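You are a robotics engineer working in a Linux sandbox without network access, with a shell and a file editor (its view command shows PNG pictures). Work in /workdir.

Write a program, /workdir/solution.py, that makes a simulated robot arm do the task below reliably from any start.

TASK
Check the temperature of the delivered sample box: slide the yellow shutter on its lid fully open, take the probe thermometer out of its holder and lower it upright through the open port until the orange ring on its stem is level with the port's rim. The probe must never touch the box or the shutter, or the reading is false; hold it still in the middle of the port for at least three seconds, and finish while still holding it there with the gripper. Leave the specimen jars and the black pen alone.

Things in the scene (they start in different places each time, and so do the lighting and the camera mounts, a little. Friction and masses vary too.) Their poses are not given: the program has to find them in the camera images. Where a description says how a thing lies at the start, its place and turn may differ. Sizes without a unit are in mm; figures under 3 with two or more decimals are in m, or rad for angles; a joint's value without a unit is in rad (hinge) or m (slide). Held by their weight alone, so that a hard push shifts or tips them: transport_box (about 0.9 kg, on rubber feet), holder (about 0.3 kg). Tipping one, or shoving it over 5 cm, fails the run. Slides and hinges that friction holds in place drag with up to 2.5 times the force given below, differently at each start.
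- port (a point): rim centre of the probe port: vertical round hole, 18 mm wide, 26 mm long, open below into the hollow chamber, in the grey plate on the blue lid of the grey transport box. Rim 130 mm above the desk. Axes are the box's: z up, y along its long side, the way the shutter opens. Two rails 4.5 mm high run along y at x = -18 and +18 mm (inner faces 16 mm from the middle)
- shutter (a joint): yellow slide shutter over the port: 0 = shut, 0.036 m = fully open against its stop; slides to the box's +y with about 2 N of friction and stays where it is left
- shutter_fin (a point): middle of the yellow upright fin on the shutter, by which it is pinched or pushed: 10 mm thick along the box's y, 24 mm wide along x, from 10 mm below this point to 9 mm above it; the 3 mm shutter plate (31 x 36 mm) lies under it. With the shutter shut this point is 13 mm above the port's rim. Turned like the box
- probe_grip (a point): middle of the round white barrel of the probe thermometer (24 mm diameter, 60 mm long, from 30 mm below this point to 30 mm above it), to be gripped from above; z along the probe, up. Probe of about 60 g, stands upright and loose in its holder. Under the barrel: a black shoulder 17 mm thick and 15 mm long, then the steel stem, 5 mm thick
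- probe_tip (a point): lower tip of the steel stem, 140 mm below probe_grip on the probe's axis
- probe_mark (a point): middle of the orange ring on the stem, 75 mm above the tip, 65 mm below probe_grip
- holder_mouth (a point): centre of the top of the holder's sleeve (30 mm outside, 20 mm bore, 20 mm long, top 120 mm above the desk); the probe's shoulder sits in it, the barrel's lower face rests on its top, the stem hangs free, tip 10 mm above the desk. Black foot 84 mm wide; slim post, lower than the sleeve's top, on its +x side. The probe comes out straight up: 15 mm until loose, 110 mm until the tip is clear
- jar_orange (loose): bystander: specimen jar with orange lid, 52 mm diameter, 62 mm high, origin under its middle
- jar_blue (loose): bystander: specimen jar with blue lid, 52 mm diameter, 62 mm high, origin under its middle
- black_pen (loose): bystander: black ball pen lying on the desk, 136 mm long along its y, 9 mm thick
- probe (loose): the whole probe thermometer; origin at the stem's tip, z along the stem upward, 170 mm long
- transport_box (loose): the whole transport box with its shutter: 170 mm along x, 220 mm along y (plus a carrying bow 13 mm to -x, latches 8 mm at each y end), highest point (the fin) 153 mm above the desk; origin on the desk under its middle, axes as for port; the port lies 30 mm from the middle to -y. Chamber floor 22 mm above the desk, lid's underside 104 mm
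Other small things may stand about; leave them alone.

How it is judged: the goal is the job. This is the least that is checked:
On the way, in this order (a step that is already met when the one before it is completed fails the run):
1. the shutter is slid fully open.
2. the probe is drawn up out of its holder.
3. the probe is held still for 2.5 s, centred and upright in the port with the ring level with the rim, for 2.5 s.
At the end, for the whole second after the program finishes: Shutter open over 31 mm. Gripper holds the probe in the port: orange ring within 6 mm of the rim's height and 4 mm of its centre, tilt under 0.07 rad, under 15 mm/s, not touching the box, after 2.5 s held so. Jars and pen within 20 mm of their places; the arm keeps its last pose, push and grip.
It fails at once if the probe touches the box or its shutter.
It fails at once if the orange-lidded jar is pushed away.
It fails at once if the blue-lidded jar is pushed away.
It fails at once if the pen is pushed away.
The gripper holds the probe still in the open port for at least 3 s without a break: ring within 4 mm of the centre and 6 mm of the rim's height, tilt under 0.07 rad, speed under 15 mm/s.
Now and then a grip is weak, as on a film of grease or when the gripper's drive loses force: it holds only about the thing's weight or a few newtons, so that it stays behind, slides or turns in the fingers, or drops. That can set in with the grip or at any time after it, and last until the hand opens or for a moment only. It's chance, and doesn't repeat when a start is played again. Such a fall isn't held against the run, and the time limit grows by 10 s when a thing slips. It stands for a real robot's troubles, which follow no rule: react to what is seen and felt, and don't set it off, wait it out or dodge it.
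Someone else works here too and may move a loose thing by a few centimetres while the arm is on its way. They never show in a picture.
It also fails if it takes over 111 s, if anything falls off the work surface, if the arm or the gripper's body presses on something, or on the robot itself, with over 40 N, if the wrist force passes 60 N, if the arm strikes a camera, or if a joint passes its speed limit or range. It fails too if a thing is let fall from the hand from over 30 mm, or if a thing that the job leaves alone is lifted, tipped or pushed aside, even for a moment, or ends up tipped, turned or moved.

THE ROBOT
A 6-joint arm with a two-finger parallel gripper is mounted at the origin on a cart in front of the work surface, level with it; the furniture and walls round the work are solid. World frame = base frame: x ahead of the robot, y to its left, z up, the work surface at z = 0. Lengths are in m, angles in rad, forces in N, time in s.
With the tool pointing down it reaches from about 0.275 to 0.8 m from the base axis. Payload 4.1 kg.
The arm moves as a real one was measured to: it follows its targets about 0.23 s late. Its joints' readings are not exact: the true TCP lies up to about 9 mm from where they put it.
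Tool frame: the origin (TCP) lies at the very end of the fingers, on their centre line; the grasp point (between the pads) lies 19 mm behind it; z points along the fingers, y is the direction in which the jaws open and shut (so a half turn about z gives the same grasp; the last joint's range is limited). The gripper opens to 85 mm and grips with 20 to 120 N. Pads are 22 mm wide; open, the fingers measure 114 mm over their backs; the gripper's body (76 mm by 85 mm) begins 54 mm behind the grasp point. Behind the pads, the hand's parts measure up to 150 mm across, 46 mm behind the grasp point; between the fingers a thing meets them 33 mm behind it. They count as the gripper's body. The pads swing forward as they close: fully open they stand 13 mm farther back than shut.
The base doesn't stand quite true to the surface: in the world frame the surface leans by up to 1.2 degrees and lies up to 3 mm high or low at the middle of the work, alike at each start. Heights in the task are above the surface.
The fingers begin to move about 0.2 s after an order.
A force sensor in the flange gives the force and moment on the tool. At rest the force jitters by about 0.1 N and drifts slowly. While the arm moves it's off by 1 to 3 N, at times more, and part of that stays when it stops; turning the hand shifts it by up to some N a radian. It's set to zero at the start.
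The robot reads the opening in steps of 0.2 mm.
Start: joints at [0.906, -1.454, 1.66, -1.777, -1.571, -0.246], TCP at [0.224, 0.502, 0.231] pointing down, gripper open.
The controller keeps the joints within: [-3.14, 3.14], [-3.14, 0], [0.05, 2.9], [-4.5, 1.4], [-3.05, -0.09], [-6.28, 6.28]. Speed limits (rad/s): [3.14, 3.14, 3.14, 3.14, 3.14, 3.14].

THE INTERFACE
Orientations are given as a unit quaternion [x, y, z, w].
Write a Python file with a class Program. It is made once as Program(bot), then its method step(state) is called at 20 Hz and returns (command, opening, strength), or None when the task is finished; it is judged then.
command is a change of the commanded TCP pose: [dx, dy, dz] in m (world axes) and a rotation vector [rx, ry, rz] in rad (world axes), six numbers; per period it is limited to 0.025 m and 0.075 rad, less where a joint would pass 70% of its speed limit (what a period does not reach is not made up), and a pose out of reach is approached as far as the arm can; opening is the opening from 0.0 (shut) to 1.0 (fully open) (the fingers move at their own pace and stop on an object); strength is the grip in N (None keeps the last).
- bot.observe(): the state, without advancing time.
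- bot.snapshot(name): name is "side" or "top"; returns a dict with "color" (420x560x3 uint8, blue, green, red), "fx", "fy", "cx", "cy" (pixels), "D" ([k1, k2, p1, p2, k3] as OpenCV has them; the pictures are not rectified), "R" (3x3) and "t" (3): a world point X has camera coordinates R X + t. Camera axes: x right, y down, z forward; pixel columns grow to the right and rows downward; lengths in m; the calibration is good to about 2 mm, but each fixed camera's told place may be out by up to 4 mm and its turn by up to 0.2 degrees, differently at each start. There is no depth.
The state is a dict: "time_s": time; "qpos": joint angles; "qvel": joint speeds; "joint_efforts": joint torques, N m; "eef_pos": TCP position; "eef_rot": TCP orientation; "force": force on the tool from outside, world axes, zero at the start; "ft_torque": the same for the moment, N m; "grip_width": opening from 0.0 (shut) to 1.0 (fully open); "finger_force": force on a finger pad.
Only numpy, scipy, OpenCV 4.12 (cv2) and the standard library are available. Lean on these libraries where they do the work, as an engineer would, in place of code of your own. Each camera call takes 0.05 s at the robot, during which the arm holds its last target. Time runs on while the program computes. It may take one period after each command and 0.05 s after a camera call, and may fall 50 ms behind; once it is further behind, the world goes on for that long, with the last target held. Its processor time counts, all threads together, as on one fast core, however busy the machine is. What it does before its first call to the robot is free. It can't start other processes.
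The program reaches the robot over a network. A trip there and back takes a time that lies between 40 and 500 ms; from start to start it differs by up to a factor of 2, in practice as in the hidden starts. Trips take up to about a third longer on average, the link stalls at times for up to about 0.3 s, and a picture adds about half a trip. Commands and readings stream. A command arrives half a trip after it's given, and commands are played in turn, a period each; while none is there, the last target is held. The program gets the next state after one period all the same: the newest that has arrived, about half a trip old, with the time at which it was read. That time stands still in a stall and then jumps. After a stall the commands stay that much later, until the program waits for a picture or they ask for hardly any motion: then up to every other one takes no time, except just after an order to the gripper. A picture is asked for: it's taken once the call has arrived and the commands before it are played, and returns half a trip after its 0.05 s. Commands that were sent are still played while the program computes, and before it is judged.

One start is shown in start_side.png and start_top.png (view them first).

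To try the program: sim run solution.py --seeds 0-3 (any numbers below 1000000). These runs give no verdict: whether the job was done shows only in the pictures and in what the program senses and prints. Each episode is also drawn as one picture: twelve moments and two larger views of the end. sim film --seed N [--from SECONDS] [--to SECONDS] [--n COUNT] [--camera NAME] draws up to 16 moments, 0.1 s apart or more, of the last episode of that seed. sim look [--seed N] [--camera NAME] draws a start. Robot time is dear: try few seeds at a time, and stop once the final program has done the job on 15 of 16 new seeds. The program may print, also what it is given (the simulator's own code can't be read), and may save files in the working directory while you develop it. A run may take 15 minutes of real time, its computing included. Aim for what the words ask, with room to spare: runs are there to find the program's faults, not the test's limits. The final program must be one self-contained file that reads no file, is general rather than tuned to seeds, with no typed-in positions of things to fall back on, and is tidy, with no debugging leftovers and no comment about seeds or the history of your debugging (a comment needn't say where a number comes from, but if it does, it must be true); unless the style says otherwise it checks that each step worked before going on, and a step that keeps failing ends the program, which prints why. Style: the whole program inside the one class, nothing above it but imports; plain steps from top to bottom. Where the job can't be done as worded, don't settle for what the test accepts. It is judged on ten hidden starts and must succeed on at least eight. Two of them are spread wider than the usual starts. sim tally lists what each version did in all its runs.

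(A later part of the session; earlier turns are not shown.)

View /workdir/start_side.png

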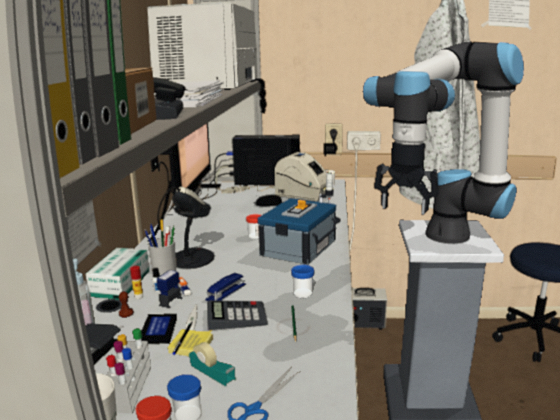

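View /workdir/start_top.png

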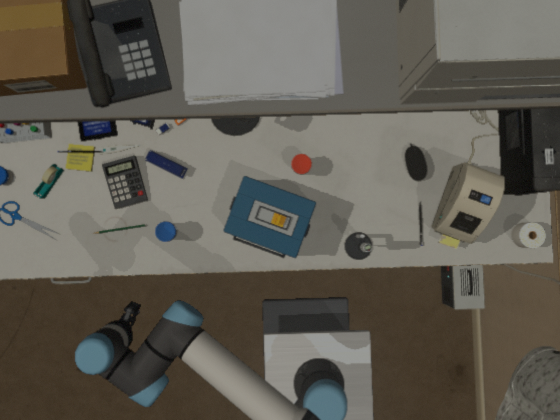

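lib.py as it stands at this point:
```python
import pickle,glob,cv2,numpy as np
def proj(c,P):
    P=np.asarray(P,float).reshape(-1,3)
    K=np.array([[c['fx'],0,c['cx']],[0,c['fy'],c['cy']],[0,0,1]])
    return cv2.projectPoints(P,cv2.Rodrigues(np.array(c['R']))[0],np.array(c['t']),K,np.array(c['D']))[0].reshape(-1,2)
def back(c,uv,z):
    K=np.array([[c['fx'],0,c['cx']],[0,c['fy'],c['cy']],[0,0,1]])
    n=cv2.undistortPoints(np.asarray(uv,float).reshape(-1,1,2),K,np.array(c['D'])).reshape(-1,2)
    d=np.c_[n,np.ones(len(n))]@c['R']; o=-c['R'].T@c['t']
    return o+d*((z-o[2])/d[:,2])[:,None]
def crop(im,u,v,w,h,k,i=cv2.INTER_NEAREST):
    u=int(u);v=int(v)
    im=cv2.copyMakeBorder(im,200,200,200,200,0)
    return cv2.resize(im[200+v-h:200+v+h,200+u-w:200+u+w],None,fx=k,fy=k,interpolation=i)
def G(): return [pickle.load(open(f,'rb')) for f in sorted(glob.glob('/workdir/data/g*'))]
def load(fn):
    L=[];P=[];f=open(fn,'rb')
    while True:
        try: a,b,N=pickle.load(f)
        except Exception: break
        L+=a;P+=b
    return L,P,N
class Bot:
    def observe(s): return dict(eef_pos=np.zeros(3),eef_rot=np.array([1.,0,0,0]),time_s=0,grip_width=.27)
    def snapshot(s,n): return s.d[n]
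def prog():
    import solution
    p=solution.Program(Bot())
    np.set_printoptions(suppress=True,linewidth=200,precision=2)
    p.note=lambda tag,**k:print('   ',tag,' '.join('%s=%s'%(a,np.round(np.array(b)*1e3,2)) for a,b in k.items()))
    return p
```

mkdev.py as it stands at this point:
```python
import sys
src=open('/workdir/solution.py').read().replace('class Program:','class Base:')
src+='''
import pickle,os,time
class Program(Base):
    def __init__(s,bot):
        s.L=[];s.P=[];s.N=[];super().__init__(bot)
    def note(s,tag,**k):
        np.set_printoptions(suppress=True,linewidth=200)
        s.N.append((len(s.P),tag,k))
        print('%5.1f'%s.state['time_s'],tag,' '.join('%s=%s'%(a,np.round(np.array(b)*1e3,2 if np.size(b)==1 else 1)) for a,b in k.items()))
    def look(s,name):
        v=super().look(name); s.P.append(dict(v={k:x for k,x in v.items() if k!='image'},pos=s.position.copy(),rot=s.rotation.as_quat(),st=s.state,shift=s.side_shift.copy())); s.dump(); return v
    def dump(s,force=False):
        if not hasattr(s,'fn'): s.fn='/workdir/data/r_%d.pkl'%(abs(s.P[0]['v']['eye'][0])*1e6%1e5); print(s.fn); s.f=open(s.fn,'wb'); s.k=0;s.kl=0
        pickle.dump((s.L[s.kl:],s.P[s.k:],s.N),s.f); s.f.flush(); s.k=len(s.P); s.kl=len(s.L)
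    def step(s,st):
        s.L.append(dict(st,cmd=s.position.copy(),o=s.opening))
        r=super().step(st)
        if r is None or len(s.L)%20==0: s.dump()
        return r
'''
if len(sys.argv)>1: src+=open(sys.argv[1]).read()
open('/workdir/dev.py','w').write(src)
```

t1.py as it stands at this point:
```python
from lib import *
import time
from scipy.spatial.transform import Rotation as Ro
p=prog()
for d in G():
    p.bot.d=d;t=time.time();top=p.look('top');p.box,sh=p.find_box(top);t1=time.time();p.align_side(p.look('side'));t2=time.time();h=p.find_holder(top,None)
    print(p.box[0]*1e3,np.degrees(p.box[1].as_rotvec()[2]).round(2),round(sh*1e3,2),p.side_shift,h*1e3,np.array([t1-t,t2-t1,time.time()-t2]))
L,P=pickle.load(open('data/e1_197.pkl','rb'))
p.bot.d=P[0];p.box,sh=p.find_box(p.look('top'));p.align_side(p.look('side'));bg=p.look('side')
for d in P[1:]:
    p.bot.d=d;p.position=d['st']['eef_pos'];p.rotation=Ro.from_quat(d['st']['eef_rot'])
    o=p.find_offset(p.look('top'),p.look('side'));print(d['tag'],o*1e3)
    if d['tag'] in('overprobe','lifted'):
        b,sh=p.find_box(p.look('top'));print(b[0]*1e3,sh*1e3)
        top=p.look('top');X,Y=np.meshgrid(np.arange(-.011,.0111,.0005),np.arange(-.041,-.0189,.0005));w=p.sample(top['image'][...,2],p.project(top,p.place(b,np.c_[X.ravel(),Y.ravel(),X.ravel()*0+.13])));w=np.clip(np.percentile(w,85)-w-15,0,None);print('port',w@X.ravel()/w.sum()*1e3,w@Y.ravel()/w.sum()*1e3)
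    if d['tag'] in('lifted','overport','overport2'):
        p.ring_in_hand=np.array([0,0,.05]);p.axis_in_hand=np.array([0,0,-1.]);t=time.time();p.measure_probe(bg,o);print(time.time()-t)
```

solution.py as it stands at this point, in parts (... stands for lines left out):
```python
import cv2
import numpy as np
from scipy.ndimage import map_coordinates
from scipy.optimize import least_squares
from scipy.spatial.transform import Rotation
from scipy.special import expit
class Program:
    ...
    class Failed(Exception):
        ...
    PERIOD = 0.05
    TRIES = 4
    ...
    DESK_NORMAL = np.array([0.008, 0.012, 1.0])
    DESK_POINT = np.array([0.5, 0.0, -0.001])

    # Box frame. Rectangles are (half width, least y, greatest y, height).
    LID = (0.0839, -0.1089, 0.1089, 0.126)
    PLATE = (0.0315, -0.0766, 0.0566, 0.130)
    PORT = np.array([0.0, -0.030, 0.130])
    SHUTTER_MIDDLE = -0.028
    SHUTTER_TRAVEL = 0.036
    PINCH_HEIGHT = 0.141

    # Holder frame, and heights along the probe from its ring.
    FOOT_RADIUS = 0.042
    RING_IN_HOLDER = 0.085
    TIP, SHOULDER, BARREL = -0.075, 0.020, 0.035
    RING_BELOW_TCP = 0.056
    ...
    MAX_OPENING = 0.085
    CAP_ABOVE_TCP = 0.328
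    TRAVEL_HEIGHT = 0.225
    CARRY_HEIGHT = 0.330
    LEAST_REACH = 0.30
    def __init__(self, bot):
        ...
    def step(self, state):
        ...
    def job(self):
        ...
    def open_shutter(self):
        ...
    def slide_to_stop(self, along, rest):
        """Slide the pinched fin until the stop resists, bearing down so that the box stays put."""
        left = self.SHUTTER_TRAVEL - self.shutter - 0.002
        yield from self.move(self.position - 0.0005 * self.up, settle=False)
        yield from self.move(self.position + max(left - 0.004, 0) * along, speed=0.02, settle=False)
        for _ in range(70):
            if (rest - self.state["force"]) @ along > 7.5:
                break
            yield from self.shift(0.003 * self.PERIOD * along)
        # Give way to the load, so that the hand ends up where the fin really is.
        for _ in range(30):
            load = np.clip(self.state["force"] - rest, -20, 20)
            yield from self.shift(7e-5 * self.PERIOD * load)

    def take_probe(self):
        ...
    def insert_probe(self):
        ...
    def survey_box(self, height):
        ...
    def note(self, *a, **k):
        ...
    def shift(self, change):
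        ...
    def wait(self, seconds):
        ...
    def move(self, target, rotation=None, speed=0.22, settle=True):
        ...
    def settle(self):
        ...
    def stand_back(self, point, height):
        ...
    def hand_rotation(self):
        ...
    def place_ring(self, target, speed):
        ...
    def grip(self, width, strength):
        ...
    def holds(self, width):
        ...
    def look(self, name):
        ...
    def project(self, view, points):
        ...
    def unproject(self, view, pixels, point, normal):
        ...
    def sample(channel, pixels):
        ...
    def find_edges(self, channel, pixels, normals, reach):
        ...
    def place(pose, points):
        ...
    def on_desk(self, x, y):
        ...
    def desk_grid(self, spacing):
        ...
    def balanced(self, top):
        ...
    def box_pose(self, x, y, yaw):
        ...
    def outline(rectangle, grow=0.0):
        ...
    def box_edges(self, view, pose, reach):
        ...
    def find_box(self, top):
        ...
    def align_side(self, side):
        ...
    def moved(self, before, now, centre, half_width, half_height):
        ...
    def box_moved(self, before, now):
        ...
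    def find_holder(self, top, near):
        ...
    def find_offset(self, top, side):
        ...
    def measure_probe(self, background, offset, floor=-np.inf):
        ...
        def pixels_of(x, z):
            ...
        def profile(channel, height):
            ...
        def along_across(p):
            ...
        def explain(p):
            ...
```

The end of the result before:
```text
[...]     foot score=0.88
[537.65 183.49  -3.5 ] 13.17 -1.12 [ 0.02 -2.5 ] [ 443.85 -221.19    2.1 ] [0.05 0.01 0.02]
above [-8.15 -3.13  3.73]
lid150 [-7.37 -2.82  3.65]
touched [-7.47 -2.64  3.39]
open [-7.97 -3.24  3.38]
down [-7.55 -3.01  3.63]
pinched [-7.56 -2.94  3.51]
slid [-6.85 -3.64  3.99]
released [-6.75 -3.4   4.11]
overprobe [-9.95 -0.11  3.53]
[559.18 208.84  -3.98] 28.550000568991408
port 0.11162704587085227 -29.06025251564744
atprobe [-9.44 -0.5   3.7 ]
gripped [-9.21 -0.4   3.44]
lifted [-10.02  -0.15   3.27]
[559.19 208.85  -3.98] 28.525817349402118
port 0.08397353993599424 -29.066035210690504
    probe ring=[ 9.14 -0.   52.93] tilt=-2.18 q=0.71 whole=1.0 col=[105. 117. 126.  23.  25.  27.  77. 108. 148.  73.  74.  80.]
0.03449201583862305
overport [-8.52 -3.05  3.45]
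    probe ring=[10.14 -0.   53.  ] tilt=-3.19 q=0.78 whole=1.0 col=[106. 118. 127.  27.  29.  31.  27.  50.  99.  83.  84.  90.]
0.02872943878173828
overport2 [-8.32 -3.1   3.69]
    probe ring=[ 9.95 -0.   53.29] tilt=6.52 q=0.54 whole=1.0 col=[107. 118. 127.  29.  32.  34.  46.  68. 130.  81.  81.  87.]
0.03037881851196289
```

```bash
cd /workdir; cat > t2.py <<'E'
from lib import *
p=prog();O=[]
L,P=pickle.load(open('data/e1_197.pkl','rb'))
for d in G()+[P[9]]:
    p.bot.d=d;top=p.look('top');b,sh=p.find_box(top)
    X,Y=np.meshgrid(np.arange(.025,-.025,-.0002),np.arange(.04,-.06,-.0002),indexing='ij')
    uv=p.project(top,p.place(b,np.c_[X.ravel(),Y.ravel(),X.ravel()*0+.133])).reshape(*X.shape,2).astype('f')
    im=cv2.remap(p.balanced(top)*1.5,uv[...,0],uv[...,1],cv2.INTER_CUBIC)
    for y in(-10,-46,-30): cv2.line(im,((40-y)*5,0),((40-y)*5,60),(0,0,255))
    cv2.putText(im,'%.1f y=%.2f'%(sh*1e3,b[0][1]),(5,20),0,.7,(0,0,255),2);O.append(im)
O+=[im*0]*2
cv2.imwrite('t.png',np.clip(np.vstack([np.hstack(O[i:i+3]) for i in range(0,15,3)]),0,255).astype('uint8'))
E
python3 t2.py
```

View /workdir/t.png

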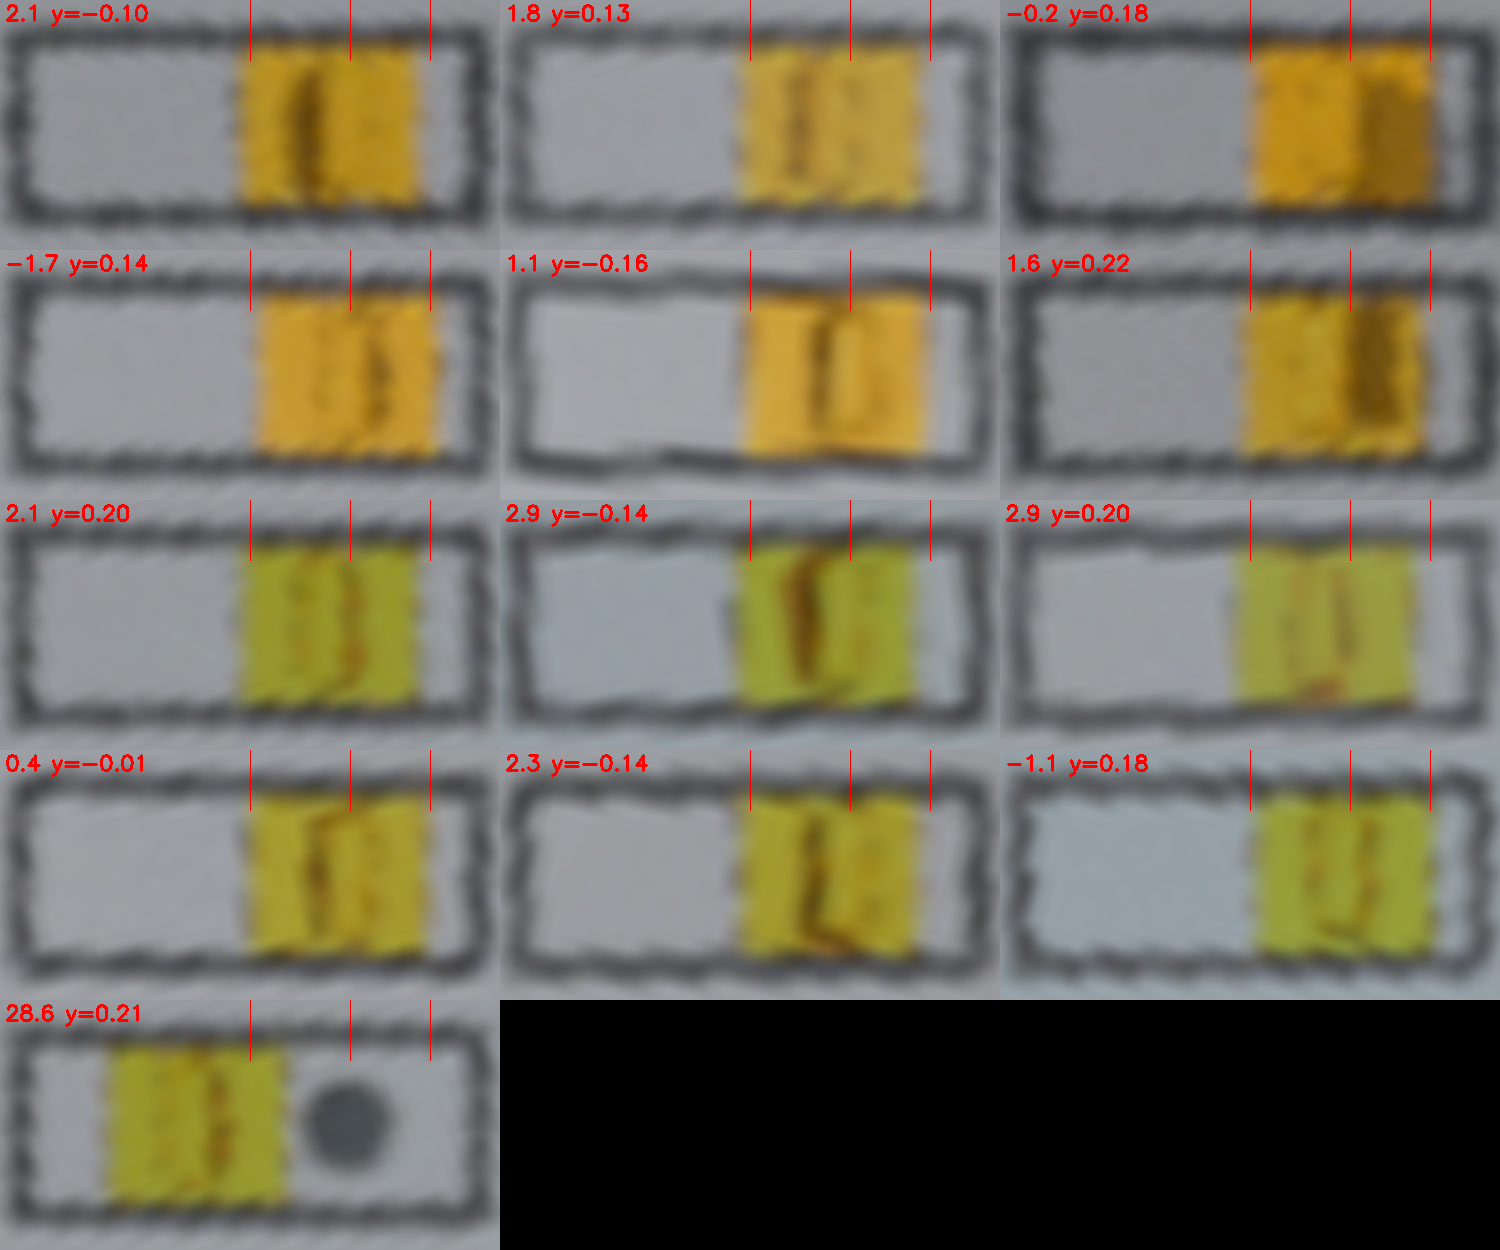

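```bash
cd /workdir; sed -i 's/SHUTTER_MIDDLE = -0.028/SHUTTER_MIDDLE = -0.030/; s/left = self.SHUTTER_TRAVEL - self.shutter - 0.002/left = self.SHUTTER_TRAVEL - self.shutter - 0.002/' solution.py; python3 mkdev.py; sim run dev.py --seeds 2-5
```

```text
seed 2: ran (47.91 s)
  peaks (forces smoothed over 0.04 s; joint_speed as a share of its limit): {'wrist_N': 14.15, 'joint_speed': 0.23}; upsets: ['transport_box was moved 19 mm at 6.9 s']
  printed:
    /workdir/data/r_76854.pkl
      3.1 box pos=[563.3 224.4  -4.2] yaw=-327.19 shutter=3.55 shift=[-0.8  2. ]
      5.5 moved here=0.99 best=0.99
     16.3 box pos=[580.8 216.3  -4.2] yaw=-327.24 shutter=36.26 shift=[-0.7  2. ]
     16.3 pinch offset=[-0.2 -1.1  4.5] error=-0.19 shutter=36.26
     16.3 foot score=0.54
     19.6 foot score=0.89
     22.0 moved here=0.98 best=0.98
     22.0 holder holder=[427.9 -15.6  -0.2] offset=[-2.1  2.   3.7]
     28.8 probe ring=[-2.6  0.  56.2] tilt=-24.09 q=0.62 whole=1.0 col=[164. 179. 183.  21.  22.  23.  82. 103. 194. 111. 108. 107.]
     31.0 box pos=[580.9 216.3  -4.2] yaw=-327.36 shutter=36.21 shift=[-0.6  2. ]
     33.4 probe ring=[-1.3 -0.  55.9] tilt=-15.78 q=0.74 whole=1.0 col=[169. 183. 188.  21.  19.  18.  -3.  33. 143. 146. 152. 157.]
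     33.4 moved here=1.0 best=1.0
     35.4 probe ring=[-1.1  0.  55.4] tilt=-16.29 q=0.74 whole=1.0 col=[167. 182. 187.  28.  27.  26.  44.  70. 185. 152. 158. 162.]
     35.4 cap offset=[-0.9 -1.7  4.5] box=[-0.3 -1.3  4.5]
     37.5 probe ring=[-1.   0.  55.9] tilt=-11.32 q=0.73 whole=1.0 col=[171. 185. 189.  34.  34.  34.  75. 111. 193. 145. 151. 157.]
     37.5 cap offset=[-0.7 -1.5  5. ] box=[-0.3 -1.3  4.5]
     40.4 probe ring=[-0.6  0.  55.1] tilt=-11.36 q=0.73 whole=0.0 col=[171. 186. 191.  29.  28.  27.  62. 101. 189. 104. 109. 119.]
     40.4 cap offset=[-0.4 -1.4  5. ] box=[-0.3 -1.3  4.5]
     42.5 probe ring=[ 0.2 -0.  56.1] tilt=-11.37 q=0.73 whole=0.0 col=[164. 178. 182.  21.  20.  20.  -0.  -0.  -0. 109. 108. 110.]
     42.5 cap offset=[-0.2 -1.4  4.9] box=[-0.3 -1.3  4.5]
     43.5 probe ring=[ 0.2 -0.  56.1] tilt=-11.37 q=0.73 whole=0.0 col=[164. 178. 182.  22.  21.  22.  -0.  -0.  -0. 106. 108. 106.]
     44.0 probe ring=[ 0.3 -0.  56.1] tilt=-11.37 q=0.73 whole=0.0 col=[164. 177. 182.  20.  20.  20.  -0.  -0.  -0. 111. 111. 113.]
     44.5 probe ring=[ 0.2 -0.  56. ] tilt=-11.37 q=0.73 whole=0.0 col=[165. 178. 182.  21.  21.  21.  -0.  -0.  -0. 104. 105. 108.]
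     45.0 probe ring=[ 0.2 -0.  56.1] tilt=-11.37 q=0.73 whole=0.0 col=[164. 177. 182.  20.  19.  20.  -0.  -0.  -0. 115. 116. 116.]
     45.5 probe ring=[ 0.2 -0.  56.2] tilt=-11.37 q=0.73 whole=0.0 col=[164. 177. 182.  20.  19.  20.  -0.  -0.  -0. 114. 114. 115.]
     46.1 probe ring=[ 0.2 -0.  56.1] tilt=-11.37 q=0.73 whole=0.0 col=[164. 177. 182.  21.  20.  20.  -0.  -0.  -0. 105. 106. 107.]
    Done: the probe is held in the port.
seed 3: ran (54.67 s, 0.05 s of it while the program computed)
  peaks (forces smoothed over 0.04 s; joint_speed as a share of its limit): {'wrist_N': 11.21, 'joint_speed': 0.28}; upsets: ['transport_box was moved 25 mm at 3.3 s']
  printed:
    /workdir/data/r_92301.pkl
      4.5 box pos=[ 536.9 -138.     0.4] yaw=69.12 shutter=2.82 shift=[ 0.4 -1.8]
      7.1 moved here=0.7 best=0.7
     20.8 box pos=[ 537.2 -138.9    0.4] yaw=66.21 shutter=35.99 shift=[ 0.4 -1.9]
     20.8 pinch offset=[-6.  -3.8  6.2] error=-6.5 shutter=35.99
     20.8 foot score=0.99
     24.4 foot score=0.9
     26.9 moved here=0.99 best=0.99
     26.9 holder holder=[434.4  81.5  -1.5] offset=[ -5.1 -12.2   4.9]
     34.0 probe ring=[-0.6  0.  57.9] tilt=4.12 q=0.76 whole=1.0 col=[ 92. 103. 107.  15.  15.  16.  47.  71. 120.  69.  70.  76.]
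     36.7 box pos=[ 537.1 -138.9    0.4] yaw=65.99 shutter=36.04 shift=[ 0.5 -1.9]
     39.3 probe ring=[-2.9  0.  58.2] tilt=-10.08 q=0.76 whole=1.0 col=[ 95. 105. 109.  15.  14.  13.  21.  33.  83.  70.  71.  78.]
     39.3 moved here=0.73 best=0.73
     41.4 probe ring=[-1.8  0.  58.4] tilt=3.85 q=0.78 whole=1.0 col=[ 95. 105. 109.  16.  15.  15. 111. 151. 200.  66.  67.  73.]
     41.4 cap offset=[-5.9 -9.7  7.4] box=[ -5.6 -10.3   6.3]
     43.7 probe ring=[-2.2  0.  57.2] tilt=5.96 q=0.85 whole=1.0 col=[ 98. 109. 113.  26.  28.  29.  37.  60. 110.  68.  69.  75.]
     43.7 cap offset=[ -5.8 -10.    6.9] box=[ -5.6 -10.3   6.3]
     46.9 probe ring=[-2.   0.  58.5] tilt=5.93 q=0.77 whole=0.0 col=[ 95. 106. 110.  21.  22.  23.  28.  45.  93.  67.  69.  75.]
     46.9 cap offset=[ -5.5 -10.3   6.3] box=[ -5.6 -10.3   6.3]
     49.2 probe ring=[-0.9  0.  58.4] tilt=5.92 q=0.71 whole=0.0 col=[ 95. 105. 110.  21.  20.  19.  -0.   0.   0.  79.  72.  68.]
     49.2 cap offset=[ -5.  -10.9   5.6] box=[ -5.6 -10.3   6.3]
     50.3 probe ring=[-0.9  0.  58.3] tilt=5.93 q=0.74 whole=0.0 col=[ 94. 105. 110.  22.  20.  19.   0.   0.   0.  68.  66.  62.]
     51.0 probe ring=[-0.9 -0.  58.4] tilt=5.92 q=0.71 whole=0.0 col=[ 94. 104. 109.  21.  19.  18.  -0.   0.   0.  81.  72.  71.]
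     51.5 probe ring=[-0.9 -0.  58.3] tilt=5.93 q=0.73 whole=0.0 col=[ 95. 106. 110.  21.  20.  18.  -0.   0.   0.  71.  67.  63.]
     52.1 probe ring=[-0.9 -0.  58.2] tilt=5.93 q=0.73 whole=0.0 col=[ 95. 106. 110.  21.  19.  18.  -0.  -0.   0.  70.  70.  64.]
     52.8 probe ring=[-0.9  0.  58.3] tilt=5.93 q=0.71 whole=0.0 col=[ 95. 106. 109.  21.  20.  19.  -0.  -0.   0.  70.  67.  63.]
    Done: the probe is held in the port.
seed 4: ran (49.15 s, 0.06 s of it while the program computed)
  peaks (forces smoothed over 0.04 s; joint_speed as a share of its limit): {'wrist_N': 14.75, 'joint_speed': 0.22}
  printed:
    /workdir/data/r_93890.pkl
      3.2 box pos=[554.2 196.   -3.8] yaw=-340.11 shutter=4.19 shift=[-2.2  0.6]
      5.8 moved here=0.9 best=0.9
     17.2 box pos=[555.  196.8  -3.8] yaw=-340.02 shutter=36.08 shift=[-2.2  0.7]
     17.2 pinch offset=[-7.8 -3.4  3.6] error=1.04 shutter=36.08
     17.2 foot score=0.96
     20.2 foot score=0.96
     22.6 moved here=0.99 best=0.99
     22.6 holder holder=[524.8 -26.7  -0.9] offset=[-9.4  0.2  3.8]
     29.3 probe ring=[-0.9 -0.  56.3] tilt=14.27 q=0.76 whole=1.0 col=[101. 112. 121.  22.  25.  26.  64.  87. 135.  77.  77.  83.]
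     31.5 box pos=[555.1 196.8  -3.8] yaw=-339.68 shutter=36.12 shift=[-2.2  0.7]
     34.1 probe ring=[-0.4 -0.  56.1] tilt=-5.92 q=0.78 whole=1.0 col=[105. 116. 125.  27.  29.  31.  48.  70. 126.  81.  81.  87.]
     34.1 moved here=0.92 best=0.92
     36.0 probe ring=[-0.7 -0.  56.1] tilt=-9.25 q=0.65 whole=1.0 col=[107. 119. 128.  29.  31.  33.  35.  59. 114.  81.  82.  87.]
     36.0 cap offset=[-8.3 -2.9  3.2] box=[-7.5 -2.4  3.5]
     38.2 probe ring=[ 0.2 -0.  55.6] tilt=4.56 q=0.68 whole=1.0 col=[106. 118. 127.  30.  32.  33.  39.  64. 116.  85.  85.  92.]
     38.2 cap offset=[-7.9 -2.7  3.2] box=[-7.5 -2.4  3.5]
     41.2 probe ring=[ 1.1 -0.  55.7] tilt=4.51 q=0.63 whole=0.0 col=[104. 115. 123.  29.  30.  31.  52.  62.  99.  78.  78.  83.]
     41.2 cap offset=[-7.6 -2.4  2.8] box=[-7.5 -2.4  3.5]
     43.4 probe ring=[-0.8 -0.  55.2] tilt=4.52 q=0.83 whole=0.0 col=[107. 118. 128.  30.  31.  32.  -0.  -0.  -0.  59.  61.  67.]
     43.4 cap offset=[-7.2 -2.5  3.7] box=[-7.5 -2.4  3.5]
     44.3 probe ring=[-0.9  0.  55.1] tilt=4.52 q=0.82 whole=0.0 col=[108. 119. 129.  30.  31.  31.  -0.  -0.  -0.  57.  60.  64.]
     44.8 probe ring=[-0.7 -0.  55.3] tilt=4.52 q=0.83 whole=0.0 col=[107. 118. 127.  29.  30.  31.  -0.  -0.  -0.  59.  62.  68.]
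     45.3 probe ring=[-0.7  0.  55.4] tilt=4.52 q=0.82 whole=0.0 col=[107. 118. 127.  29.  29.  30.  -0.  -0.  -0.  66.  67.  73.]
     45.8 probe ring=[-0.7  0.  55.3] tilt=4.52 q=0.82 whole=0.0 col=[107. 118. 127.  29.  30.  30.  -0.  -0.  -0.  60.  62.  70.]
     46.3 probe ring=[-0.7  0.  55.2] tilt=4.52 q=0.83 whole=0.0 col=[108. 119. 128.  29.  30.  31.  -0.  -0.  -0.  58.  61.  68.]
     46.8 probe ring=[-0.7  0.  55.3] tilt=4.52 q=0.82 whole=0.0 col=[107. 119. 128.  28.  28.  29.  -0.  -0.  -0.  62.  65.  71.]
     47.3 probe ring=[-0.7  0.  55.3] tilt=4.52 q=0.82 whole=0.0 col=[107. 118. 127.  29.  30.  31.  -0.  -0.  -0.  62.  64.  69.]
    Done: the probe is held in the port.
seed 5: ran (54.76 s, 0.05 s of it while the program computed)
  peaks (forces smoothed over 0.04 s; joint_speed as a share of its limit): {'wrist_N': 11.83, 'joint_speed': 0.3}
  printed:
    /workdir/data/r_67908.pkl
      4.5 box pos=[ 509.3 -144.6    0.7] yaw=-172.14 shutter=4.92 shift=[-0.7 -0.4]
      7.1 moved here=0.79 best=0.79
     20.6 box pos=[ 510.  -143.2    0.6] yaw=-174.05 shutter=36.05 shift=[-0.6 -0.4]
     20.6 pinch offset=[-7.5 -0.2  4.5] error=-3.58 shutter=36.05
     20.6 foot score=0.95
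     24.1 foot score=0.95
     26.6 moved here=1.0 best=1.0
     26.6 holder holder=[557.   99.2  -2.6] offset=[-6.7 -8.   4.3]
     33.6 probe ring=[-0.6 -0.  57.9] tilt=-4.41 q=0.76 whole=1.0 col=[101. 112. 127.  15.  13.  14.  40.  65. 124.  72.  72.  82.]
     36.6 box pos=[ 510.  -143.2    0.6] yaw=-174.06 shutter=36.07 shift=[-0.6 -0.4]
     39.3 probe ring=[-2.4 -0.  57.9] tilt=3.24 q=0.74 whole=1.0 col=[102. 113. 128.  15.  15.  16.  49.  77. 126.  76.  84. 101.]
     39.3 moved here=0.83 best=0.83
     41.5 probe ring=[-1.4  0.  58.5] tilt=0.13 q=0.71 whole=1.0 col=[100. 110. 126.  14.  16.  17.  58.  82. 135.  74.  79.  93.]
     41.5 cap offset=[-8.7 -3.1  5.1] box=[-8.1 -3.7  4.6]
     43.5 probe ring=[-0.9 -0.  56.8] tilt=-8.73 q=0.75 whole=1.0 col=[109. 120. 137.  27.  28.  31. 162. 224. 284.  72.  77.  88.]
     43.5 cap offset=[-8.5 -3.   4.7] box=[-8.1 -3.7  4.6]
     46.7 probe ring=[-0.7 -0.  57.6] tilt=-8.76 q=0.75 whole=0.0 col=[103. 115. 131.  24.  26.  28.  45.  67. 112.  70.  71.  80.]
     46.7 cap offset=[-8.2 -3.6  4.7] box=[-8.1 -3.7  4.6]
     48.9 probe ring=[-1.2  0.  57.9] tilt=-8.75 q=0.82 whole=0.0 col=[103. 114. 130.  21.  20.  20.   0.   0.   0. 140. 119.  87.]
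     48.9 cap offset=[-8.1 -3.4  4.7] box=[-8.1 -3.7  4.6]
     50.0 probe ring=[-1.2  0.  58. ] tilt=-8.75 q=0.82 whole=0.0 col=[102. 113. 128.  20.  20.  20.   0.   0.   0. 133. 117.  91.]
     50.5 probe ring=[-1.2  0.  58.1] tilt=-8.75 q=0.82 whole=0.0 col=[101. 113. 129.  20.  19.  19.   0.   0.   0. 139. 119. 100.]
     51.1 probe ring=[-1.1  0.  58. ] tilt=-8.75 q=0.82 whole=0.0 col=[102. 114. 129.  21.  20.  20.   0.   0.   0. 132. 116.  92.]
     51.7 probe ring=[-1.2  0.  58.1] tilt=-8.75 q=0.82 whole=0.0 col=[102. 114. 129.  20.  19.  19.   0.   0.   0. 144. 127. 103.]
     52.2 probe ring=[-1.2  0.  58.1] tilt=-8.75 q=0.82 whole=0.0 col=[102. 113. 129.  21.  20.  19.   0.   0.   0. 139. 120. 100.]
     52.8 probe ring=[-1.2 -0.  58. ] tilt=-8.75 q=0.82 whole=0.0 col=[102. 113. 129.  19.  19.  19.   0.   0.   0. 133. 115.  96.]
    Done: the probe is held in the port.
seed 2 drawn, picture: /workdir/pics/film_18_2.png
seed 3 drawn, picture: /workdir/pics/film_18_3.png
seed 4 drawn, picture: /workdir/pics/film_18_4.png
seed 5 drawn, picture: /workdir/pics/film_18_5.png
4 run
```

View /workdir/pics/film_18_2.png

```bash
cd /workdir; cat > pl.py <<'E'
import sys
from lib import *
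import matplotlib; matplotlib.use('Agg'); import matplotlib.pyplot as plt
fs=sys.argv[1:]
fig,ax=plt.subplots(len(fs),1,figsize=(16,3.2*len(fs)),squeeze=False)
for a,f in zip(ax[:,0],fs):
    L,P,N=load('data/r_%s.pkl'%f);t=[l['time_s'] for l in L]
    a.plot(t,[l['force'] for l in L]);a.plot(t,[l['finger_force']/10 for l in L],'k');a.plot(t,[l['grip_width']*8.5 for l in L],'m');a.plot(t,[l['eef_pos'][2]*30 for l in L],'c');a.set_title(f);a.grid()
plt.tight_layout();plt.savefig('t.png')
E
python3 pl.py 76854 92301 93890 67908
```

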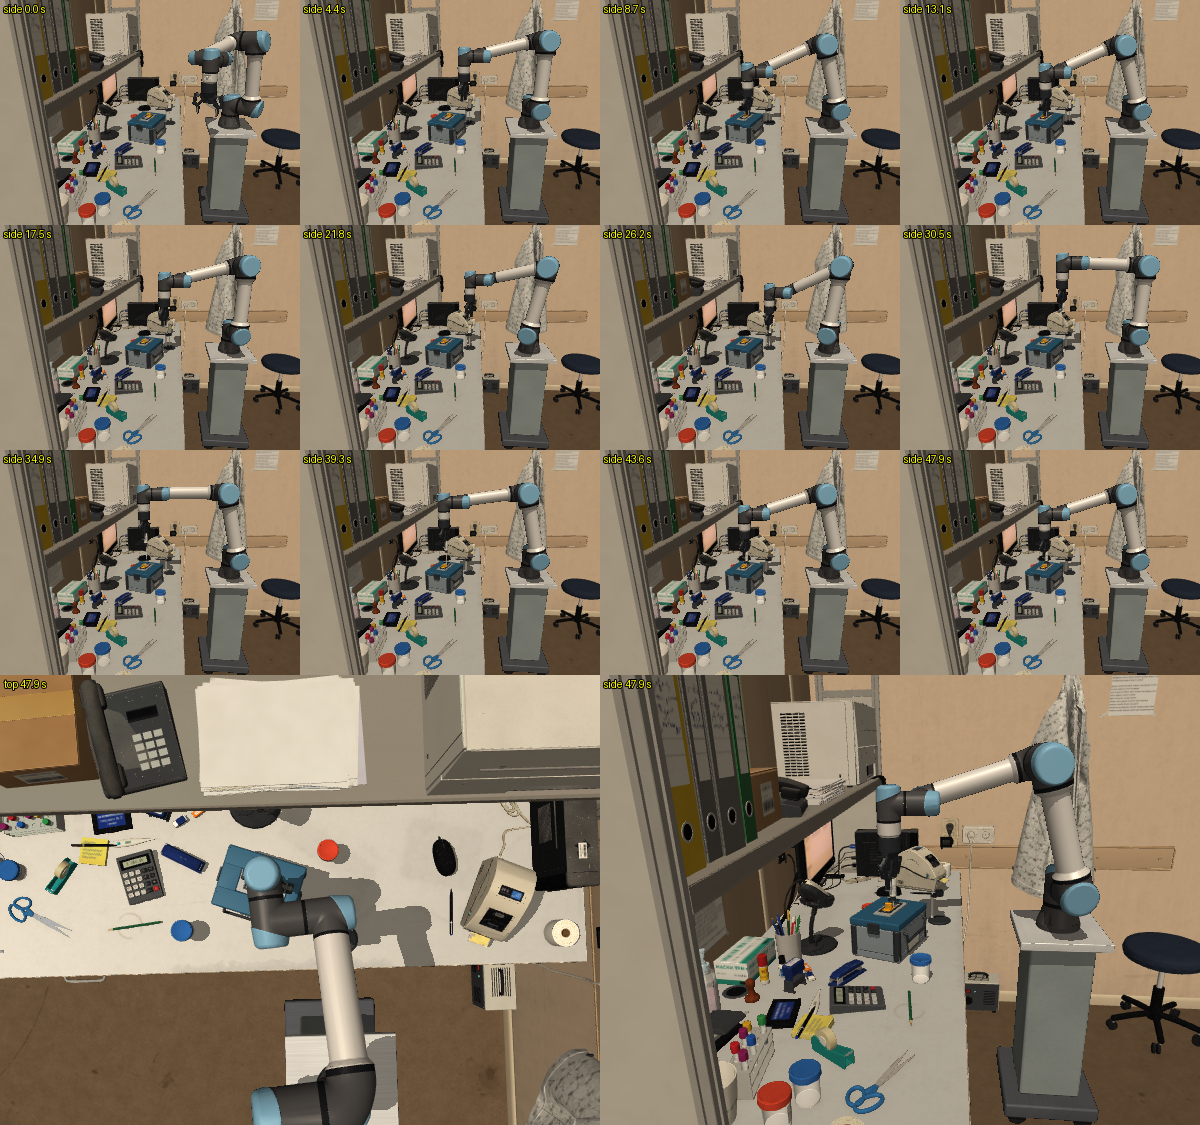

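```text
Traceback (most recent call last):
  File "/workdir/pl.py", line 3, in <module>
    import matplotlib; matplotlib.use('Agg'); import matplotlib.pyplot as plt
    ^^^^^^^^^^^^^^^^^
ModuleNotFoundError: No module named 'matplotlib'
```

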